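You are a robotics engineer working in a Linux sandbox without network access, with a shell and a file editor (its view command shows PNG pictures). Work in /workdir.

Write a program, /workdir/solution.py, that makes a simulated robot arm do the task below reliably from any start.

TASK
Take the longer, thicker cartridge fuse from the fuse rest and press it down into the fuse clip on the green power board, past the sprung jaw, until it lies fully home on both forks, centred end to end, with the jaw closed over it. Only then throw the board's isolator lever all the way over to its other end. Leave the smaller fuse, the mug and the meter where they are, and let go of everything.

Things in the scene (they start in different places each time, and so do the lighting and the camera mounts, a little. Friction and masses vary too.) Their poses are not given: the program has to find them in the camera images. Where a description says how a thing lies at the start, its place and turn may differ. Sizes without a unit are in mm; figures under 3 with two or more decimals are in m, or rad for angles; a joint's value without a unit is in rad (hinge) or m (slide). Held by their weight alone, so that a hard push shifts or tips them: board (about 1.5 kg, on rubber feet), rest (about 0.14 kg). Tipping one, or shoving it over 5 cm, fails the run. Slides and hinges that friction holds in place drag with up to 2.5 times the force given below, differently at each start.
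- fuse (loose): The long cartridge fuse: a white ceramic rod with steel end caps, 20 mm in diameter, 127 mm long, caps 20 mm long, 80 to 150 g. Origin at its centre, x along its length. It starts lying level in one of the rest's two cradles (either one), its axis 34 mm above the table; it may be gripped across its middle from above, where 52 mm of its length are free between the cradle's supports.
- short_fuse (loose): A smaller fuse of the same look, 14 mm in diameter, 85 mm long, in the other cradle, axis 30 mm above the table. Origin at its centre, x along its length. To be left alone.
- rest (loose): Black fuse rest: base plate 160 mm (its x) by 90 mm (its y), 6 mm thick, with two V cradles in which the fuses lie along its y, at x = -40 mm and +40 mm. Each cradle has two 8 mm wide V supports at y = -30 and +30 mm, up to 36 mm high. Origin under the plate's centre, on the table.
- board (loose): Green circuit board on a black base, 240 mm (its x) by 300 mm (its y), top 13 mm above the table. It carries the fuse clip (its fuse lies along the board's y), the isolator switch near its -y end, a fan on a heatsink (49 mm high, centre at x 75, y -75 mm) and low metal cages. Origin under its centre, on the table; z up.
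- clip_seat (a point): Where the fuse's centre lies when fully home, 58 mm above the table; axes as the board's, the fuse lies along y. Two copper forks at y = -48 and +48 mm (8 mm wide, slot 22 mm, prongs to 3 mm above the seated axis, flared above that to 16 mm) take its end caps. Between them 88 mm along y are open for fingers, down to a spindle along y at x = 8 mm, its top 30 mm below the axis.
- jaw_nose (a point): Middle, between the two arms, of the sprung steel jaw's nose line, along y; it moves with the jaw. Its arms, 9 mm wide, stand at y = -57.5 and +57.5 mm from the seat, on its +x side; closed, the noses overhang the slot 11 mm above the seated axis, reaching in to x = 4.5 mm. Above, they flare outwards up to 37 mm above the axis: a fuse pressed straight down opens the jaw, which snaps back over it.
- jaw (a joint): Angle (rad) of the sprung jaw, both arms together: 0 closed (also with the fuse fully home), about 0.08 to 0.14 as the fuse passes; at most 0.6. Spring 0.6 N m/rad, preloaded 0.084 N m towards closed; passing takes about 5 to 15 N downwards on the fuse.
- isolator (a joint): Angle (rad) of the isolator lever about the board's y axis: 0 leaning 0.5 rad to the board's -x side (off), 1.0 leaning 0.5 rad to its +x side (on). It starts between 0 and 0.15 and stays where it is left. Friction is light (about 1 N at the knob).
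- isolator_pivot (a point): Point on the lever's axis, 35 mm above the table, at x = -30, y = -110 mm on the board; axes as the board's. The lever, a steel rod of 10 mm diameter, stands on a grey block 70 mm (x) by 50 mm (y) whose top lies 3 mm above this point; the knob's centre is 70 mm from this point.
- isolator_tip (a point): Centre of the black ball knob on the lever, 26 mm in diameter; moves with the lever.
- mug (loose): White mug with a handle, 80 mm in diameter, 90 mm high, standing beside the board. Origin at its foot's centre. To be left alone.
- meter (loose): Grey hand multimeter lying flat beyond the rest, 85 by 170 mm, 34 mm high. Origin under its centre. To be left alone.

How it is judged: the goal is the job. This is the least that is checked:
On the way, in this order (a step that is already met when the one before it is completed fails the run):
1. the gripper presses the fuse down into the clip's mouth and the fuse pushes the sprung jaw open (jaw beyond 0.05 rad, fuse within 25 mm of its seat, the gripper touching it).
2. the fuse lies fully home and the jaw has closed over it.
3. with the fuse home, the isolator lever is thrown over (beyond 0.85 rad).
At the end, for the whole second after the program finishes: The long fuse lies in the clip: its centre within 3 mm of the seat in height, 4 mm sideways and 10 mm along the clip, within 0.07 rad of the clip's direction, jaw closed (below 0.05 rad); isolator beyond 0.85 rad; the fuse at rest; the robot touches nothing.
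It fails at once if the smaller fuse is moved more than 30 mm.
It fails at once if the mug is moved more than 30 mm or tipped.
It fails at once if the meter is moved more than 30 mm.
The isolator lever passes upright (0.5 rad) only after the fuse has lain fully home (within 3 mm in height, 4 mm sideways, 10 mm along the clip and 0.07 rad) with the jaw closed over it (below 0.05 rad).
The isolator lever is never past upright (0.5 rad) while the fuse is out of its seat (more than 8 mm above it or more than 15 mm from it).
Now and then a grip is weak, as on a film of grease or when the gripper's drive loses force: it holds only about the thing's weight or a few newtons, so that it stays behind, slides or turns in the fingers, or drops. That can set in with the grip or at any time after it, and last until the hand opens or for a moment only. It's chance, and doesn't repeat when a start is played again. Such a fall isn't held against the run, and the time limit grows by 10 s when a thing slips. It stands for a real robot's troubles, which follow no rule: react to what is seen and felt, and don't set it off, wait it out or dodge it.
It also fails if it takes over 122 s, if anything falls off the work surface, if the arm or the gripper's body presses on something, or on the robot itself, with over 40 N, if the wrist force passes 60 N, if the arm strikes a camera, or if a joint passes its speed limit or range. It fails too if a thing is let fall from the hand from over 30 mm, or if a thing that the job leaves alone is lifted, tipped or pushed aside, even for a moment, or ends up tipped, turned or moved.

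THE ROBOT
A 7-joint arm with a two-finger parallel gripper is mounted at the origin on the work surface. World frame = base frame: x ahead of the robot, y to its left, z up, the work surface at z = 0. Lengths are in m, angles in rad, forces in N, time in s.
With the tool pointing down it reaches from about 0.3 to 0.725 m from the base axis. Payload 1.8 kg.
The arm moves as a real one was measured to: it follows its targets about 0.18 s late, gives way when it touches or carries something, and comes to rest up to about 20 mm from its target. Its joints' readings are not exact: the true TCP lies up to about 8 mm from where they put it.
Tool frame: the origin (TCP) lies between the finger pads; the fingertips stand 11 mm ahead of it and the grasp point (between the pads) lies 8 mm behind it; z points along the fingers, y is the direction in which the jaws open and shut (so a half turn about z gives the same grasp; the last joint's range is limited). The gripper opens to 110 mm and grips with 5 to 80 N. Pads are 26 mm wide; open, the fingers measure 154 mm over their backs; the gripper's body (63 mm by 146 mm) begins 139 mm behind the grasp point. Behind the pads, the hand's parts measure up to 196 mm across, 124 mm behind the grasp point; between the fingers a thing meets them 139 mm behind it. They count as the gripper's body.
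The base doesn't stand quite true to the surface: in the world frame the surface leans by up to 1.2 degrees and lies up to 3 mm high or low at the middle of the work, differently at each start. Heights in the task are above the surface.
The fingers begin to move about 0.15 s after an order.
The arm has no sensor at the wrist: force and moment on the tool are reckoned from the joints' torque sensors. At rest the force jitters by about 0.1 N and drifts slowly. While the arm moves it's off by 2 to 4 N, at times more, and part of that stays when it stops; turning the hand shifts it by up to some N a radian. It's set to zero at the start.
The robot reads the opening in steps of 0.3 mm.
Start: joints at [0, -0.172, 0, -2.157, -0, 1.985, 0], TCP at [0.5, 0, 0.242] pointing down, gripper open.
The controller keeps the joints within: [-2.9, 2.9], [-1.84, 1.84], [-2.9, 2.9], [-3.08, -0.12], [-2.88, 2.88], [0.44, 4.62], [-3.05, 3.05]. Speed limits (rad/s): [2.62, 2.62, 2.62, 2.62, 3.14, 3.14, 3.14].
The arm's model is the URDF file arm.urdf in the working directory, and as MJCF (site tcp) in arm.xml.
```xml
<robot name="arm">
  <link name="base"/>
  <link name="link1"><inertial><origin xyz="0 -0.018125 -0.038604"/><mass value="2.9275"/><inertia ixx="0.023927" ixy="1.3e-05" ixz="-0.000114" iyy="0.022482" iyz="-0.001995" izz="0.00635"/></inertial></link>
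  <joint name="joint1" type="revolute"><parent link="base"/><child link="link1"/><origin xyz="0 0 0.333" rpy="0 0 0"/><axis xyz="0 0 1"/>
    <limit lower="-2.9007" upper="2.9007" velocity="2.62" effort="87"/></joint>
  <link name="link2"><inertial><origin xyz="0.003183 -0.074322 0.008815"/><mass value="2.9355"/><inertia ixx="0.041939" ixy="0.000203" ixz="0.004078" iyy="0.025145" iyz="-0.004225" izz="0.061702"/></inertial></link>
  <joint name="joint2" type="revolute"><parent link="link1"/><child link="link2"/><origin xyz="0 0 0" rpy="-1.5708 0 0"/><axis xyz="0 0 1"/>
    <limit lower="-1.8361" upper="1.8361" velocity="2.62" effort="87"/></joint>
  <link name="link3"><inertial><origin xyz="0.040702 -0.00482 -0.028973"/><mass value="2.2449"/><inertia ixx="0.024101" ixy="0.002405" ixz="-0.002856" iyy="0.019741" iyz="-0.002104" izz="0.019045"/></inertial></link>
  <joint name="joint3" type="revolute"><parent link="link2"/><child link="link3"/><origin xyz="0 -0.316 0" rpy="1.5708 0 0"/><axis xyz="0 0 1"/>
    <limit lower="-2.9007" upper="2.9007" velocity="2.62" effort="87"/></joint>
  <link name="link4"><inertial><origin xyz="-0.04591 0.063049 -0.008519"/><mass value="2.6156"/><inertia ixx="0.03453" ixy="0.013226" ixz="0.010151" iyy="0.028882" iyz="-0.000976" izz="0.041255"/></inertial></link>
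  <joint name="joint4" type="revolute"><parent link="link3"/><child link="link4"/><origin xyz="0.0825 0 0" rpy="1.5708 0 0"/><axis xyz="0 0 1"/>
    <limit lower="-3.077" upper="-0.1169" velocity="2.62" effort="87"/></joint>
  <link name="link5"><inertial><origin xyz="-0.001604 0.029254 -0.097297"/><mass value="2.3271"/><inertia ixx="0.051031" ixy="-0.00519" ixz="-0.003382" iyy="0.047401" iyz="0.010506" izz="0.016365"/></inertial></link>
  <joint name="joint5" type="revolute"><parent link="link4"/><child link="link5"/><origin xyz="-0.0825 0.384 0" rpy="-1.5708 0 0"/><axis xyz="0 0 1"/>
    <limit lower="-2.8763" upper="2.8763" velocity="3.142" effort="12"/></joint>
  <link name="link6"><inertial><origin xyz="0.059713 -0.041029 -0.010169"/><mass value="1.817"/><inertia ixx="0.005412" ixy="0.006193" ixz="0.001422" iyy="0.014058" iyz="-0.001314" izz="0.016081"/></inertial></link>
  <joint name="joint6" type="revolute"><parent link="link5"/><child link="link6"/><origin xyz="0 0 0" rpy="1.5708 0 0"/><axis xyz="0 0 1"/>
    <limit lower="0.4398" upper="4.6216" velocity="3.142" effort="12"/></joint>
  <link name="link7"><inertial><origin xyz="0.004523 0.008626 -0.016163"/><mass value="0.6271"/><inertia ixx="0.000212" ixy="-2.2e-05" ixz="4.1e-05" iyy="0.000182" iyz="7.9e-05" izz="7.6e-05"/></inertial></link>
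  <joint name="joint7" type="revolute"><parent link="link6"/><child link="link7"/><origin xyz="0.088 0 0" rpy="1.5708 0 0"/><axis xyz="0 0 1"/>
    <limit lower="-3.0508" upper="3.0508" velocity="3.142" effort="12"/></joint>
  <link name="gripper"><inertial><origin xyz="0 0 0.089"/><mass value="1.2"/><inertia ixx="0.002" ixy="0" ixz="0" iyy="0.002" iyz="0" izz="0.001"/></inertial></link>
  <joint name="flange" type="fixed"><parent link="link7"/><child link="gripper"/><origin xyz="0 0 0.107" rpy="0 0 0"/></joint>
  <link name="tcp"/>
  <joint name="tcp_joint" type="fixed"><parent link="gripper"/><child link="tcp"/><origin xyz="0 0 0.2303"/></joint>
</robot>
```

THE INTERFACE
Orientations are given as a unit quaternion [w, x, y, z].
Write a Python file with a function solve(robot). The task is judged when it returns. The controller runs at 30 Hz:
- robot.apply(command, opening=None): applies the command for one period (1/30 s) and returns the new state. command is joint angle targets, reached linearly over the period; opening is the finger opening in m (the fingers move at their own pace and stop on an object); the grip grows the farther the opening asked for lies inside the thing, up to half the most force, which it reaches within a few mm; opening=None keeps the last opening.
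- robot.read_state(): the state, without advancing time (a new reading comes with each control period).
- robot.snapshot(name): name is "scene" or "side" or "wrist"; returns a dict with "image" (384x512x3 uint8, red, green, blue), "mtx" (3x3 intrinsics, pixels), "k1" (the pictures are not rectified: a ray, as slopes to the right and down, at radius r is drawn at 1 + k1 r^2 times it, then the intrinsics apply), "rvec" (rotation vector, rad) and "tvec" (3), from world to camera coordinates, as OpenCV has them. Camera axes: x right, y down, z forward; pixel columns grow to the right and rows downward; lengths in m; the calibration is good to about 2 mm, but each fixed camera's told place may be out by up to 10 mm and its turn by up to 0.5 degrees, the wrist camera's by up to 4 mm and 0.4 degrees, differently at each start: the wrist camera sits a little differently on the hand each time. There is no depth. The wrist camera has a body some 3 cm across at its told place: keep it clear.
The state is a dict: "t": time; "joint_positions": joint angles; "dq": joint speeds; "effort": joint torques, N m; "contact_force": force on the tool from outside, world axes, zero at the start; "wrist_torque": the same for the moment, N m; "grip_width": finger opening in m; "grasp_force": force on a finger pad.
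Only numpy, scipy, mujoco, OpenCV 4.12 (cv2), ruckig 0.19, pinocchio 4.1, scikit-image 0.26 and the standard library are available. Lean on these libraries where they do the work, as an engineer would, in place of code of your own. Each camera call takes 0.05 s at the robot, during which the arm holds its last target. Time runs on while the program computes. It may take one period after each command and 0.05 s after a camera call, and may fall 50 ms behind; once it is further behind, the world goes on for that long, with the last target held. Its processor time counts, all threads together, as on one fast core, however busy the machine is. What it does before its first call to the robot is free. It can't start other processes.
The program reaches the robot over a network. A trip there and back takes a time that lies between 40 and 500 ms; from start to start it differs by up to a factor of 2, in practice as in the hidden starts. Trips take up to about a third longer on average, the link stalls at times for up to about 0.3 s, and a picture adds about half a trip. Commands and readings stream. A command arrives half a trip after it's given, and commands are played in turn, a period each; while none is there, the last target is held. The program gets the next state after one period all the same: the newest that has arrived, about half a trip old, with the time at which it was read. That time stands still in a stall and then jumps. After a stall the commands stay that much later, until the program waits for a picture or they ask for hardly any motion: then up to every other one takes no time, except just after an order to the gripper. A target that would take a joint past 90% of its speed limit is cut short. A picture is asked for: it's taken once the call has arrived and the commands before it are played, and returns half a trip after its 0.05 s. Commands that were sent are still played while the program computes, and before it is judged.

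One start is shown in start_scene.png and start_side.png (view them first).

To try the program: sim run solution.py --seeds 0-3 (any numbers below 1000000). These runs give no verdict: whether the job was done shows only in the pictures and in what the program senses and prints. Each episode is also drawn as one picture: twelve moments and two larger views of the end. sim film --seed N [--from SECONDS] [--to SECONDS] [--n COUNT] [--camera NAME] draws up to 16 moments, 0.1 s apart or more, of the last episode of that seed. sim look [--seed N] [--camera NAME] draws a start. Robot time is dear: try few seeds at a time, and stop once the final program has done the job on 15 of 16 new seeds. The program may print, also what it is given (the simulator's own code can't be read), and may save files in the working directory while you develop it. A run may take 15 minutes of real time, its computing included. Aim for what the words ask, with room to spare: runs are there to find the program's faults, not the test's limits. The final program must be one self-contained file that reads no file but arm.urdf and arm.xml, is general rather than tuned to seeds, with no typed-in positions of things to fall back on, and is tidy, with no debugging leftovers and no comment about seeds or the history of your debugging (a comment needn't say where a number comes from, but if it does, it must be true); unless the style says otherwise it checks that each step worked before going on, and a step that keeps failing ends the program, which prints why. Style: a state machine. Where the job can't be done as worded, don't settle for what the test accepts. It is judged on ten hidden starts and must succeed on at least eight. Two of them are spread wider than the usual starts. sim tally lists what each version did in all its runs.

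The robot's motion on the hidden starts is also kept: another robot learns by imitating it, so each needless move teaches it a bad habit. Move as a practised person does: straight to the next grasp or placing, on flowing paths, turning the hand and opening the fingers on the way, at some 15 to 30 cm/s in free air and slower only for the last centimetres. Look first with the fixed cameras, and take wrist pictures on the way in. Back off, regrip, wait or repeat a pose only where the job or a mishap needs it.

```bash
cd /workdir; ls -la; cat arm.xml; sim --help; nproc; python -V
```

View /workdir/start_scene.png

View /workdir/start_side.png

```text
total 564
drwxr-xr-x  3 agent agent   4096 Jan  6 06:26 .
drwxr-xr-x 23 root  root    4096 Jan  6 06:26 ..
-rw-r--r--  1 agent agent   3548 Jan  1  1970 arm.urdf
-rw-r--r--  1 agent agent   2518 Jan  1  1970 arm.xml
drwxr-xr-x  2 agent agent   4096 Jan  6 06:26 pics
-rw-r--r--  1 agent agent 285472 Jan  1  1970 start_scene.png
-rw-r--r--  1 agent agent 267728 Jan  1  1970 start_side.png
<mujoco model="arm">
  <compiler angle="radian" eulerseq="XYZ"/>
  <worldbody>
    <body name="link1" pos="0 0 0.333" euler="0 0 0">
      <joint name="joint1" axis="0 0 1" range="-2.9007 2.9007" armature="0.161"/>
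      <inertial pos="0 -0.018125 -0.038604" mass="2.9275" fullinertia="0.023927 0.022482 0.00635 1.3e-05 -0.000114 -0.001995"/>
      <body name="link2" pos="0 0 0" euler="-1.5708 0 0">
        <joint name="joint2" axis="0 0 1" range="-1.8361 1.8361" armature="0.236"/>
        <inertial pos="0.003183 -0.074322 0.008815" mass="2.9355" fullinertia="0.041939 0.025145 0.061702 0.000203 0.004078 -0.004225"/>
        <body name="link3" pos="0 -0.316 0" euler="1.5708 0 0">
          <joint name="joint3" axis="0 0 1" range="-2.9007 2.9007" armature="0.154"/>
          <inertial pos="0.040702 -0.00482 -0.028973" mass="2.2449" fullinertia="0.024101 0.019741 0.019045 0.002405 -0.002856 -0.002104"/>
          <body name="link4" pos="0.0825 0 0" euler="1.5708 0 0">
            <joint name="joint4" axis="0 0 1" range="-3.077 -0.1169" armature="0.104"/>
            <inertial pos="-0.04591 0.063049 -0.008519" mass="2.6156" fullinertia="0.03453 0.028882 0.041255 0.013226 0.010151 -0.000976"/>
            <body name="link5" pos="-0.0825 0.384 0" euler="-1.5708 0 0">
              <joint name="joint5" axis="0 0 1" range="-2.8763 2.8763" armature="0.0567"/>
              <inertial pos="-0.001604 0.029254 -0.097297" mass="2.3271" fullinertia="0.051031 0.047401 0.016365 -0.00519 -0.003382 0.010506"/>
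              <body name="link6" pos="0 0 0" euler="1.5708 0 0">
                <joint name="joint6" axis="0 0 1" range="0.4398 4.6216" armature="0.0485"/>
                <inertial pos="0.059713 -0.041029 -0.010169" mass="1.817" fullinertia="0.005412 0.014058 0.016081 0.006193 0.001422 -0.001314"/>
                <body name="link7" pos="0.088 0 0" euler="1.5708 0 0">
                  <joint name="joint7" axis="0 0 1" range="-3.0508 3.0508" armature="0.033"/>
                  <inertial pos="0.004523 0.008626 -0.016163" mass="0.6271" fullinertia="0.000212 0.000182 7.6e-05 -2.2e-05 4.1e-05 7.9e-05"/>
                  <body name="gripper" pos="0 0 0.107" euler="0 0 0">
                    <inertial pos="0 0 0.089" mass="1.2" diaginertia="0.002 0.002 0.001"/>
                    <site name="tcp" pos="0 0 0.2303"/>
                  </body>
                </body>
              </body>
            </body>
          </body>
        </body>
      </body>
    </body>
  </worldbody>
</mujoco>usage: sim [-h] {run,look,film,tally} ...

positional arguments:
  {run,look,film,tally}

options:
  -h, --help            show this help message and exit
4
Python 3.13.15
```

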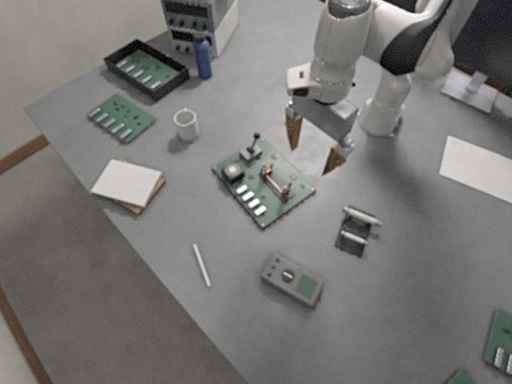

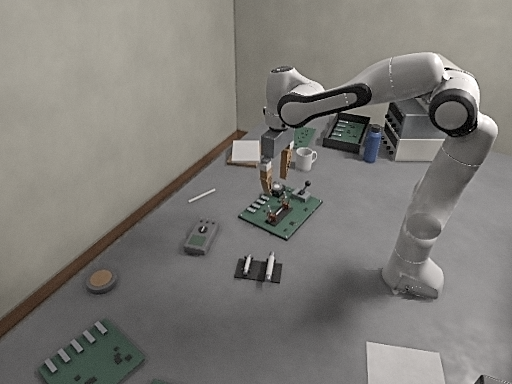

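```bash
cd /workdir; for c in run look film tally; do sim $c --help; done; ls pics; sim tally; python -c "
import cv2,mujoco,scipy,skimage;print(cv2.__version__,mujoco.__version__,scipy.__version__)"; pip list 2>/dev/null
```

```bash
cd /workdir; python -c "
import cv2
a=cv2.imread('start_scene.png')[110:320,190:400];b=cv2.imread('start_side.png')[130:300,170:340]
cv2.imwrite('/tmp/z.png',cv2.hconcat([cv2.resize(a,(840,840),interpolation=cv2.INTER_CUBIC),cv2.resize(b,(840,840),interpolation=cv2.INTER_CUBIC)]))"
```

View /tmp/z.png

```text
usage: sim run [-h] [--seeds SEEDS] [--film] program

positional arguments:
  program

options:
  -h, --help     show this help message and exit
  --seeds SEEDS
  --film
usage: sim look [-h] [--seed SEED] [--camera CAMERA]

options:
  -h, --help       show this help message and exit
  --seed SEED
  --camera CAMERA
usage: sim film [-h] [--seed SEED] [--from START] [--to STOP] [--n N]
                [--camera CAMERA]

options:
  -h, --help       show this help message and exit
  --seed SEED
  --from START
  --to STOP
  --n N
  --camera CAMERA
usage: sim tally [-h] [program]

positional arguments:
  program

options:
  -h, --help  show this help message and exit
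no runs yet
4.12.0 3.10.0 1.16.1
```

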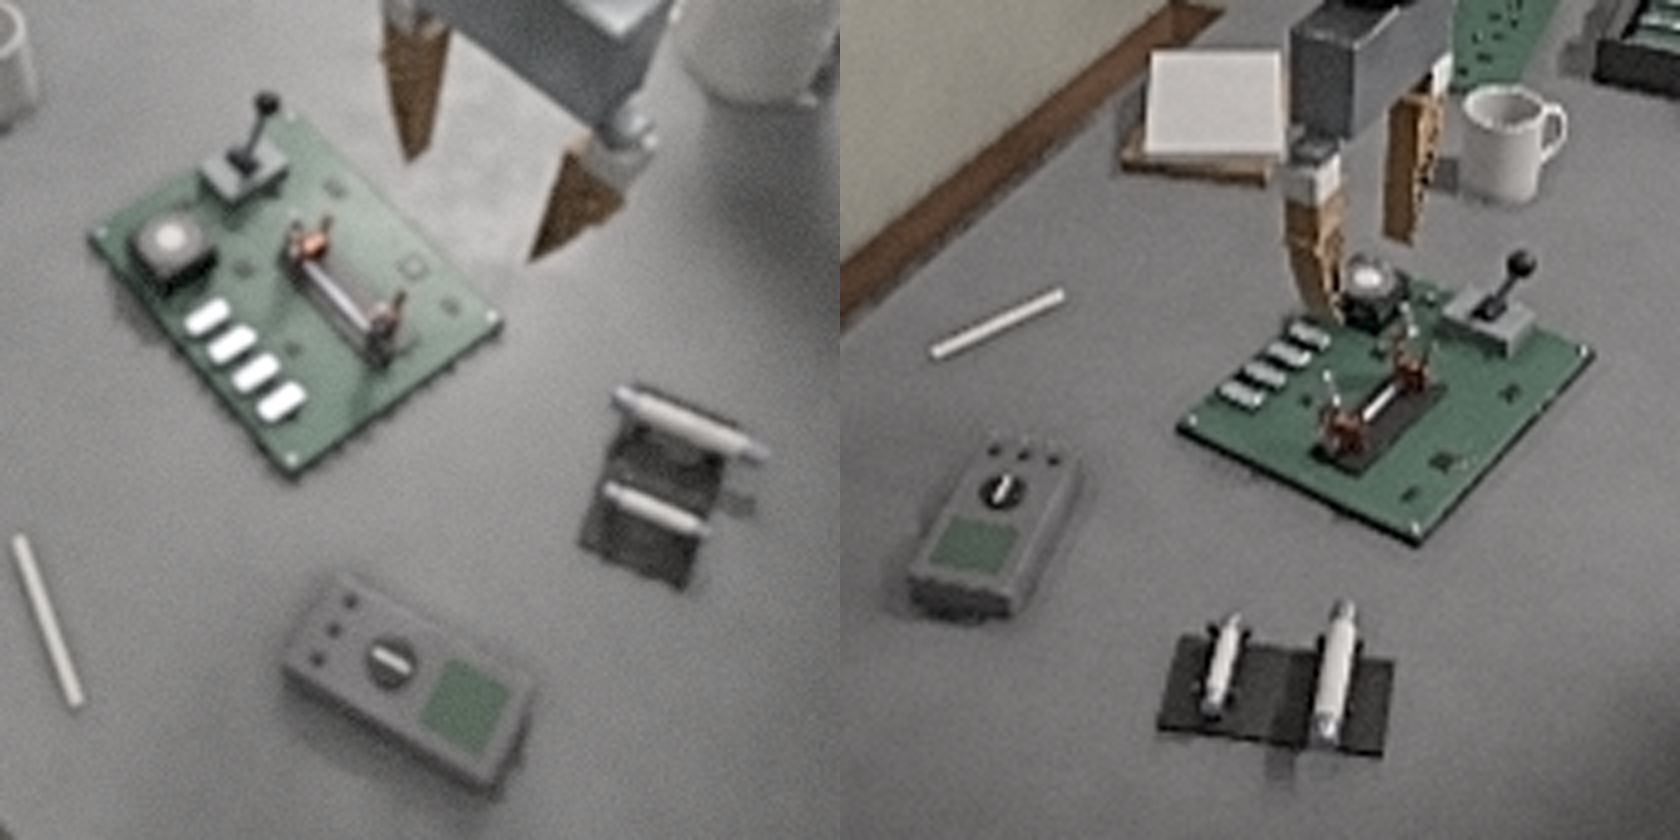

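```bash
cd /workdir; time sim look --seed 1; sim look --seed 1 --camera wrist; sim look --seed 1 --camera side; sim look --seed 1 --camera foo; ls pics
```

```text
picture: /workdir/pics/look_1.png
picture: /workdir/pics/look_2.png
picture: /workdir/pics/look_3.png
look_1.png
look_2.png
look_3.png

real	0m8.574s
user	0m0.095s
sys	0m0.030s
refused: cameras: scene, side, wrist
```

View /workdir/pics/look_1.png

View /workdir/pics/look_2.png

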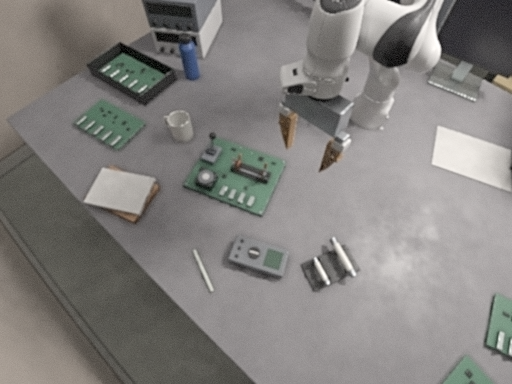

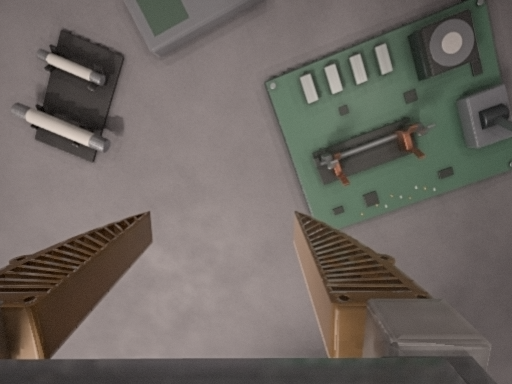

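```bash
cd /workdir; mkdir -p dev data; cat > dev/probe0.py <<'E'
import pickle, time, os, numpy as np
def solve(robot):
    s=robot.read_state(); out={'s':s}
    for n in ('scene','side','wrist'):
        out[n]=robot.snapshot(n); print(n, robot.read_state()['t'])
    print({k:np.round(v,3) for k,v in s.items()})
    for n in ('scene','side','wrist'): print({k:np.round(v,4).tolist() for k,v in out[n].items() if k!='image'})
    pickle.dump(out,open('/workdir/data/start_%d.pkl'%time.time_ns(),'wb'))
E
time sim run dev/probe0.py --seeds 0-7; ls data pics
```

```text
seed 0: ran (3.13 s)
  peaks (forces smoothed over 0.04 s; joint_speed as a share of its limit): {'wrist_N': 0.03, 'joint_speed': 0.0}
  printed:
    scene 0.4083
    side 1.0583
    wrist 1.6083
    {'t': np.float64(0.0), 'joint_positions': array([-0.   , -0.168,  0.   , -2.156,  0.   ,  1.985,  0.   ]), 'dq': array([-0.003, -0.001, -0.002,  0.   ,  0.002,  0.004,  0.001]), 'effort': array([ -0.306, -27.637,  -0.506,  25.432,   0.742,   2.727,  -0.035]), 'contact_force': array([0., 0., 0.]), 'wrist_torque': array([-0.002, -0.001, -0.003]), 'grasp_force': np.float64(0.0), 'grip_width': np.float64(0.111)}
    {'mtx': [[295.0938, 0.0, 254.8332], [0.0, 295.0938, 193.8773], [0.0, 0.0, 1.0]], 'k1': -0.0568, 'rvec': [1.106, 2.6325, -0.6627], 'tvec': [0.4817, -0.284, 1.2307]}
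    {'mtx': [[369.9225, 0.0, 254.656], [0.0, 369.9225, 192.0215], [0.0, 0.0, 1.0]], 'k1': -0.0543, 'rvec': [0.6476, -2.5529, 1.2916], 'tvec': [0.5006, 0.2936, 1.2619]}
    {'mtx': [[299.7747, 0.0, 257.9863], [0.0, 299.7747, 193.3014], [0.0, 0.0, 1.0]], 'k1': 0.0032, 'rvec': [-2.097, 2.0956, 0.2491], 'tvec': [-0.0251, 0.4544, 0.5729]}
seed 1: ran (3.23 s)
  peaks (forces smoothed over 0.04 s; joint_speed as a share of its limit): {'wrist_N': 0.04, 'joint_speed': 0.0}
  printed:
    scene 0.425
    side 1.0583
    wrist 1.6667
    {'t': np.float64(0.0), 'joint_positions': array([ 0.   , -0.167,  0.   , -2.156,  0.   ,  1.985, -0.   ]), 'dq': array([-0.003, -0.   ,  0.003,  0.003,  0.002,  0.002,  0.001]), 'effort': array([ 1.5000e-02, -2.7156e+01, -1.3300e-01,  2.5546e+01,  7.7400e-01,
            2.7780e+00, -3.7000e-02]), 'contact_force': array([0., 0., 0.]), 'wrist_torque': array([ 0.003, -0.007,  0.002]), 'grasp_force': np.float64(0.0), 'grip_width': np.float64(0.111)}
    {'mtx': [[295.0938, 0.0, 254.8332], [0.0, 295.0938, 193.8773], [0.0, 0.0, 1.0]], 'k1': -0.0568, 'rvec': [1.1682, 2.584, -0.6752], 'tvec': [0.4592, -0.3199, 1.203]}
    {'mtx': [[369.9225, 0.0, 254.656], [0.0, 369.9225, 192.0215], [0.0, 0.0, 1.0]], 'k1': -0.0543, 'rvec': [0.602, -2.5645, 1.2937], 'tvec': [0.5142, 0.2775, 1.2871]}
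    {'mtx': [[299.7747, 0.0, 257.9863], [0.0, 299.7747, 193.3014], [0.0, 0.0, 1.0]], 'k1': 0.0032, 'rvec': [-2.097, 2.0956, 0.2491], 'tvec': [-0.0251, 0.4544, 0.5728]}
seed 2: ran (3.2 s)
  peaks (forces smoothed over 0.04 s; joint_speed as a share of its limit): {'wrist_N': 0.04, 'joint_speed': 0.0}
  printed:
    scene 0.425
    side 1.0583
    wrist 1.6917
    {'t': np.float64(0.0), 'joint_positions': array([ 0.   , -0.168,  0.   , -2.156, -0.   ,  1.985,  0.   ]), 'dq': array([ 0.002,  0.001,  0.002, -0.002,  0.001,  0.001,  0.001]), 'effort': array([ -0.378, -27.748,  -0.596,  25.405,   0.738,   2.716,  -0.042]), 'contact_force': array([0., 0., 0.]), 'wrist_torque': array([ 0.001,  0.004, -0.002]), 'grasp_force': np.float64(0.0), 'grip_width': np.float64(0.111)}
    {'mtx': [[295.0938, 0.0, 254.8332], [0.0, 295.0938, 193.8773], [0.0, 0.0, 1.0]], 'k1': -0.0568, 'rvec': [1.124, 2.6308, -0.6912], 'tvec': [0.4996, -0.2997, 1.218]}
    {'mtx': [[369.9225, 0.0, 254.656], [0.0, 369.9225, 192.0215], [0.0, 0.0, 1.0]], 'k1': -0.0543, 'rvec': [0.6281, -2.5473, 1.2733], 'tvec': [0.5225, 0.2958, 1.2931]}
    {'mtx': [[299.7747, 0.0, 257.9863], [0.0, 299.7747, 193.3014], [0.0, 0.0, 1.0]], 'k1': 0.0032, 'rvec': [-2.097, 2.0956, 0.2491], 'tvec': [-0.0251, 0.4544, 0.5729]}
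seed 3: ran (3.25 s)
  peaks (forces smoothed over 0.04 s; joint_speed as a share of its limit): {'wrist_N': 0.04, 'joint_speed': 0.0}
  printed:
    scene 0.4667
    side 1.1
    wrist 1.6833
    {'t': np.float64(0.0), 'joint_positions': array([ 0.   , -0.168, -0.   , -2.156,  0.   ,  1.985,  0.   ]), 'dq': array([ 0.   ,  0.002, -0.   , -0.001,  0.   , -0.002,  0.   ]), 'effort': array([ -0.14 , -28.219,  -0.321,  25.288,   0.745,   2.668,  -0.033]), 'contact_force': array([0., 0., 0.]), 'wrist_torque': array([-0.002, -0.003, -0.004]), 'grasp_force': np.float64(0.0), 'grip_width': np.float64(0.111)}
    {'mtx': [[295.0938, 0.0, 254.8332], [0.0, 295.0938, 193.8773], [0.0, 0.0, 1.0]], 'k1': -0.0568, 'rvec': [1.1516, 2.6388, -0.6815], 'tvec': [0.4978, -0.311, 1.2052]}
    {'mtx': [[369.9225, 0.0, 254.656], [0.0, 369.9225, 192.0215], [0.0, 0.0, 1.0]], 'k1': -0.0543, 'rvec': [0.6054, -2.5151, 1.3338], 'tvec': [0.4909, 0.2928, 1.2755]}
    {'mtx': [[299.7747, 0.0, 257.9863], [0.0, 299.7747, 193.3014], [0.0, 0.0, 1.0]], 'k1': 0.0032, 'rvec': [-2.0971, 2.0956, 0.2491], 'tvec': [-0.0251, 0.4544, 0.5729]}
seed 4: ran (4.2 s)
  peaks (forces smoothed over 0.04 s; joint_speed as a share of its limit): {'wrist_N': 0.04, 'joint_speed': 0.0}
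  printed:
    scene 0.5833
    side 1.6667
    wrist 2.65
    {'t': np.float64(0.0), 'joint_positions': array([ 0.   , -0.168,  0.   , -2.156,  0.   ,  1.985, -0.   ]), 'dq': array([-0.001, -0.001, -0.001,  0.001,  0.001, -0.   , -0.   ]), 'effort': array([  0.085, -27.31 ,  -0.061,  25.509,   0.769,   2.77 ,  -0.045]), 'contact_force': array([0., 0., 0.]), 'wrist_torque': array([ 0.008, -0.006,  0.009]), 'grasp_force': np.float64(0.0), 'grip_width': np.float64(0.111)}
    {'mtx': [[295.0938, 0.0, 254.8332], [0.0, 295.0938, 193.8773], [0.0, 0.0, 1.0]], 'k1': -0.0568, 'rvec': [1.1645, 2.572, -0.7225], 'tvec': [0.4458, -0.2958, 1.2515]}
    {'mtx': [[369.9225, 0.0, 254.656], [0.0, 369.9225, 192.0215], [0.0, 0.0, 1.0]], 'k1': -0.0543, 'rvec': [0.6151, -2.5846, 1.2923], 'tvec': [0.4913, 0.2961, 1.282]}
    {'mtx': [[299.7747, 0.0, 257.9863], [0.0, 299.7747, 193.3014], [0.0, 0.0, 1.0]], 'k1': 0.0032, 'rvec': [-2.097, 2.0956, 0.2491], 'tvec': [-0.0251, 0.4544, 0.5728]}
seed 5: ran (3.22 s)
  peaks (forces smoothed over 0.04 s; joint_speed as a share of its limit): {'wrist_N': 0.03, 'joint_speed': 0.0}
  printed:
    scene 0.525
    side 1.1083
    wrist 1.7083
    {'t': np.float64(0.0), 'joint_positions': array([ 0.   , -0.168,  0.   , -2.156,  0.   ,  1.985, -0.   ]), 'dq': array([-0.001, -0.002,  0.001,  0.   ,  0.002, -0.004, -0.002]), 'effort': array([ -0.465, -27.641,  -0.697,  25.421,   0.729,   2.726,  -0.032]), 'contact_force': array([0., 0., 0.]), 'wrist_torque': array([-0.001,  0.002,  0.003]), 'grasp_force': np.float64(0.0), 'grip_width': np.float64(0.111)}
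    {'mtx': [[295.0938, 0.0, 254.8332], [0.0, 295.0938, 193.8773], [0.0, 0.0, 1.0]], 'k1': -0.0568, 'rvec': [1.0629, 2.6537, -0.6626], 'tvec': [0.5201, -0.2742, 1.2075]}
    {'mtx': [[369.9225, 0.0, 254.656], [0.0, 369.9225, 192.0215], [0.0, 0.0, 1.0]], 'k1': -0.0543, 'rvec': [0.5846, -2.5428, 1.2751], 'tvec': [0.5099, 0.2871, 1.2821]}
    {'mtx': [[299.7747, 0.0, 257.9863], [0.0, 299.7747, 193.3014], [0.0, 0.0, 1.0]], 'k1': 0.0032, 'rvec': [-2.097, 2.0956, 0.2491], 'tvec': [-0.0251, 0.4544, 0.5729]}
seed 6: ran (3.83 s)
  peaks (forces smoothed over 0.04 s; joint_speed as a share of its limit): {'wrist_N': 0.04, 'joint_speed': 0.0}
  printed:
    scene 0.5167
    side 1.45
    wrist 2.275
    {'t': np.float64(0.0), 'joint_positions': array([-0.   , -0.168,  0.   , -2.156, -0.   ,  1.985, -0.   ]), 'dq': array([ 0.   , -0.001, -0.001,  0.001,  0.001, -0.001,  0.   ]), 'effort': array([ -0.1  , -27.225,  -0.278,  25.524,   0.754,   2.773,  -0.041]), 'contact_force': array([0., 0., 0.]), 'wrist_torque': array([0.004, 0.001, 0.002]), 'grasp_force': np.float64(0.0), 'grip_width': np.float64(0.111)}
    {'mtx': [[295.0938, 0.0, 254.8332], [0.0, 295.0938, 193.8773], [0.0, 0.0, 1.0]], 'k1': -0.0568, 'rvec': [1.1403, 2.6126, -0.6716], 'tvec': [0.4733, -0.308, 1.2293]}
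    {'mtx': [[369.9225, 0.0, 254.656], [0.0, 369.9225, 192.0215], [0.0, 0.0, 1.0]], 'k1': -0.0543, 'rvec': [0.643, -2.5577, 1.3229], 'tvec': [0.4891, 0.324, 1.2808]}
    {'mtx': [[299.7747, 0.0, 257.9863], [0.0, 299.7747, 193.3014], [0.0, 0.0, 1.0]], 'k1': 0.0032, 'rvec': [-2.097, 2.0956, 0.2491], 'tvec': [-0.0251, 0.4544, 0.5728]}
seed 7: ran (3.74 s)
  peaks (forces smoothed over 0.04 s; joint_speed as a share of its limit): {'wrist_N': 0.05, 'joint_speed': 0.0}
  printed:
    scene 0.675
    side 1.4167
    wrist 2.2083
    {'t': np.float64(0.0), 'joint_positions': array([-0.   , -0.168,  0.   , -2.156,  0.   ,  1.985, -0.   ]), 'dq': array([ 0.   ,  0.   ,  0.003, -0.002,  0.001,  0.001, -0.001]), 'effort': array([ -0.424, -27.921,  -0.669,  25.372,   0.728,   2.69 ,  -0.034]), 'contact_force': array([0., 0., 0.]), 'wrist_torque': array([-0.004,  0.003,  0.008]), 'grasp_force': np.float64(0.0), 'grip_width': np.float64(0.111)}
    {'mtx': [[295.0938, 0.0, 254.8332], [0.0, 295.0938, 193.8773], [0.0, 0.0, 1.0]], 'k1': -0.0568, 'rvec': [1.1363, 2.6361, -0.6744], 'tvec': [0.4938, -0.2943, 1.1789]}
    {'mtx': [[369.9225, 0.0, 254.656], [0.0, 369.9225, 192.0215], [0.0, 0.0, 1.0]], 'k1': -0.0543, 'rvec': [0.5912, -2.5527, 1.242], 'tvec': [0.5082, 0.2579, 1.2767]}
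    {'mtx': [[299.7747, 0.0, 257.9863], [0.0, 299.7747, 193.3014], [0.0, 0.0, 1.0]], 'k1': 0.0032, 'rvec': [-2.097, 2.0956, 0.2491], 'tvec': [-0.0251, 0.4544, 0.5729]}
8 run
data:
start_1799216877739170494.pkl
start_1799216879049638046.pkl
start_1799216879252693285.pkl
start_1799216879829702282.pkl
start_1799216898669507255.pkl
start_1799216899553448142.pkl
start_1799216899743988590.pkl
start_1799216900641430389.pkl

pics:
look_1.png
look_2.png
look_3.png

real	0m41.025s
user	0m0.093s
sys	0m0.023s
```

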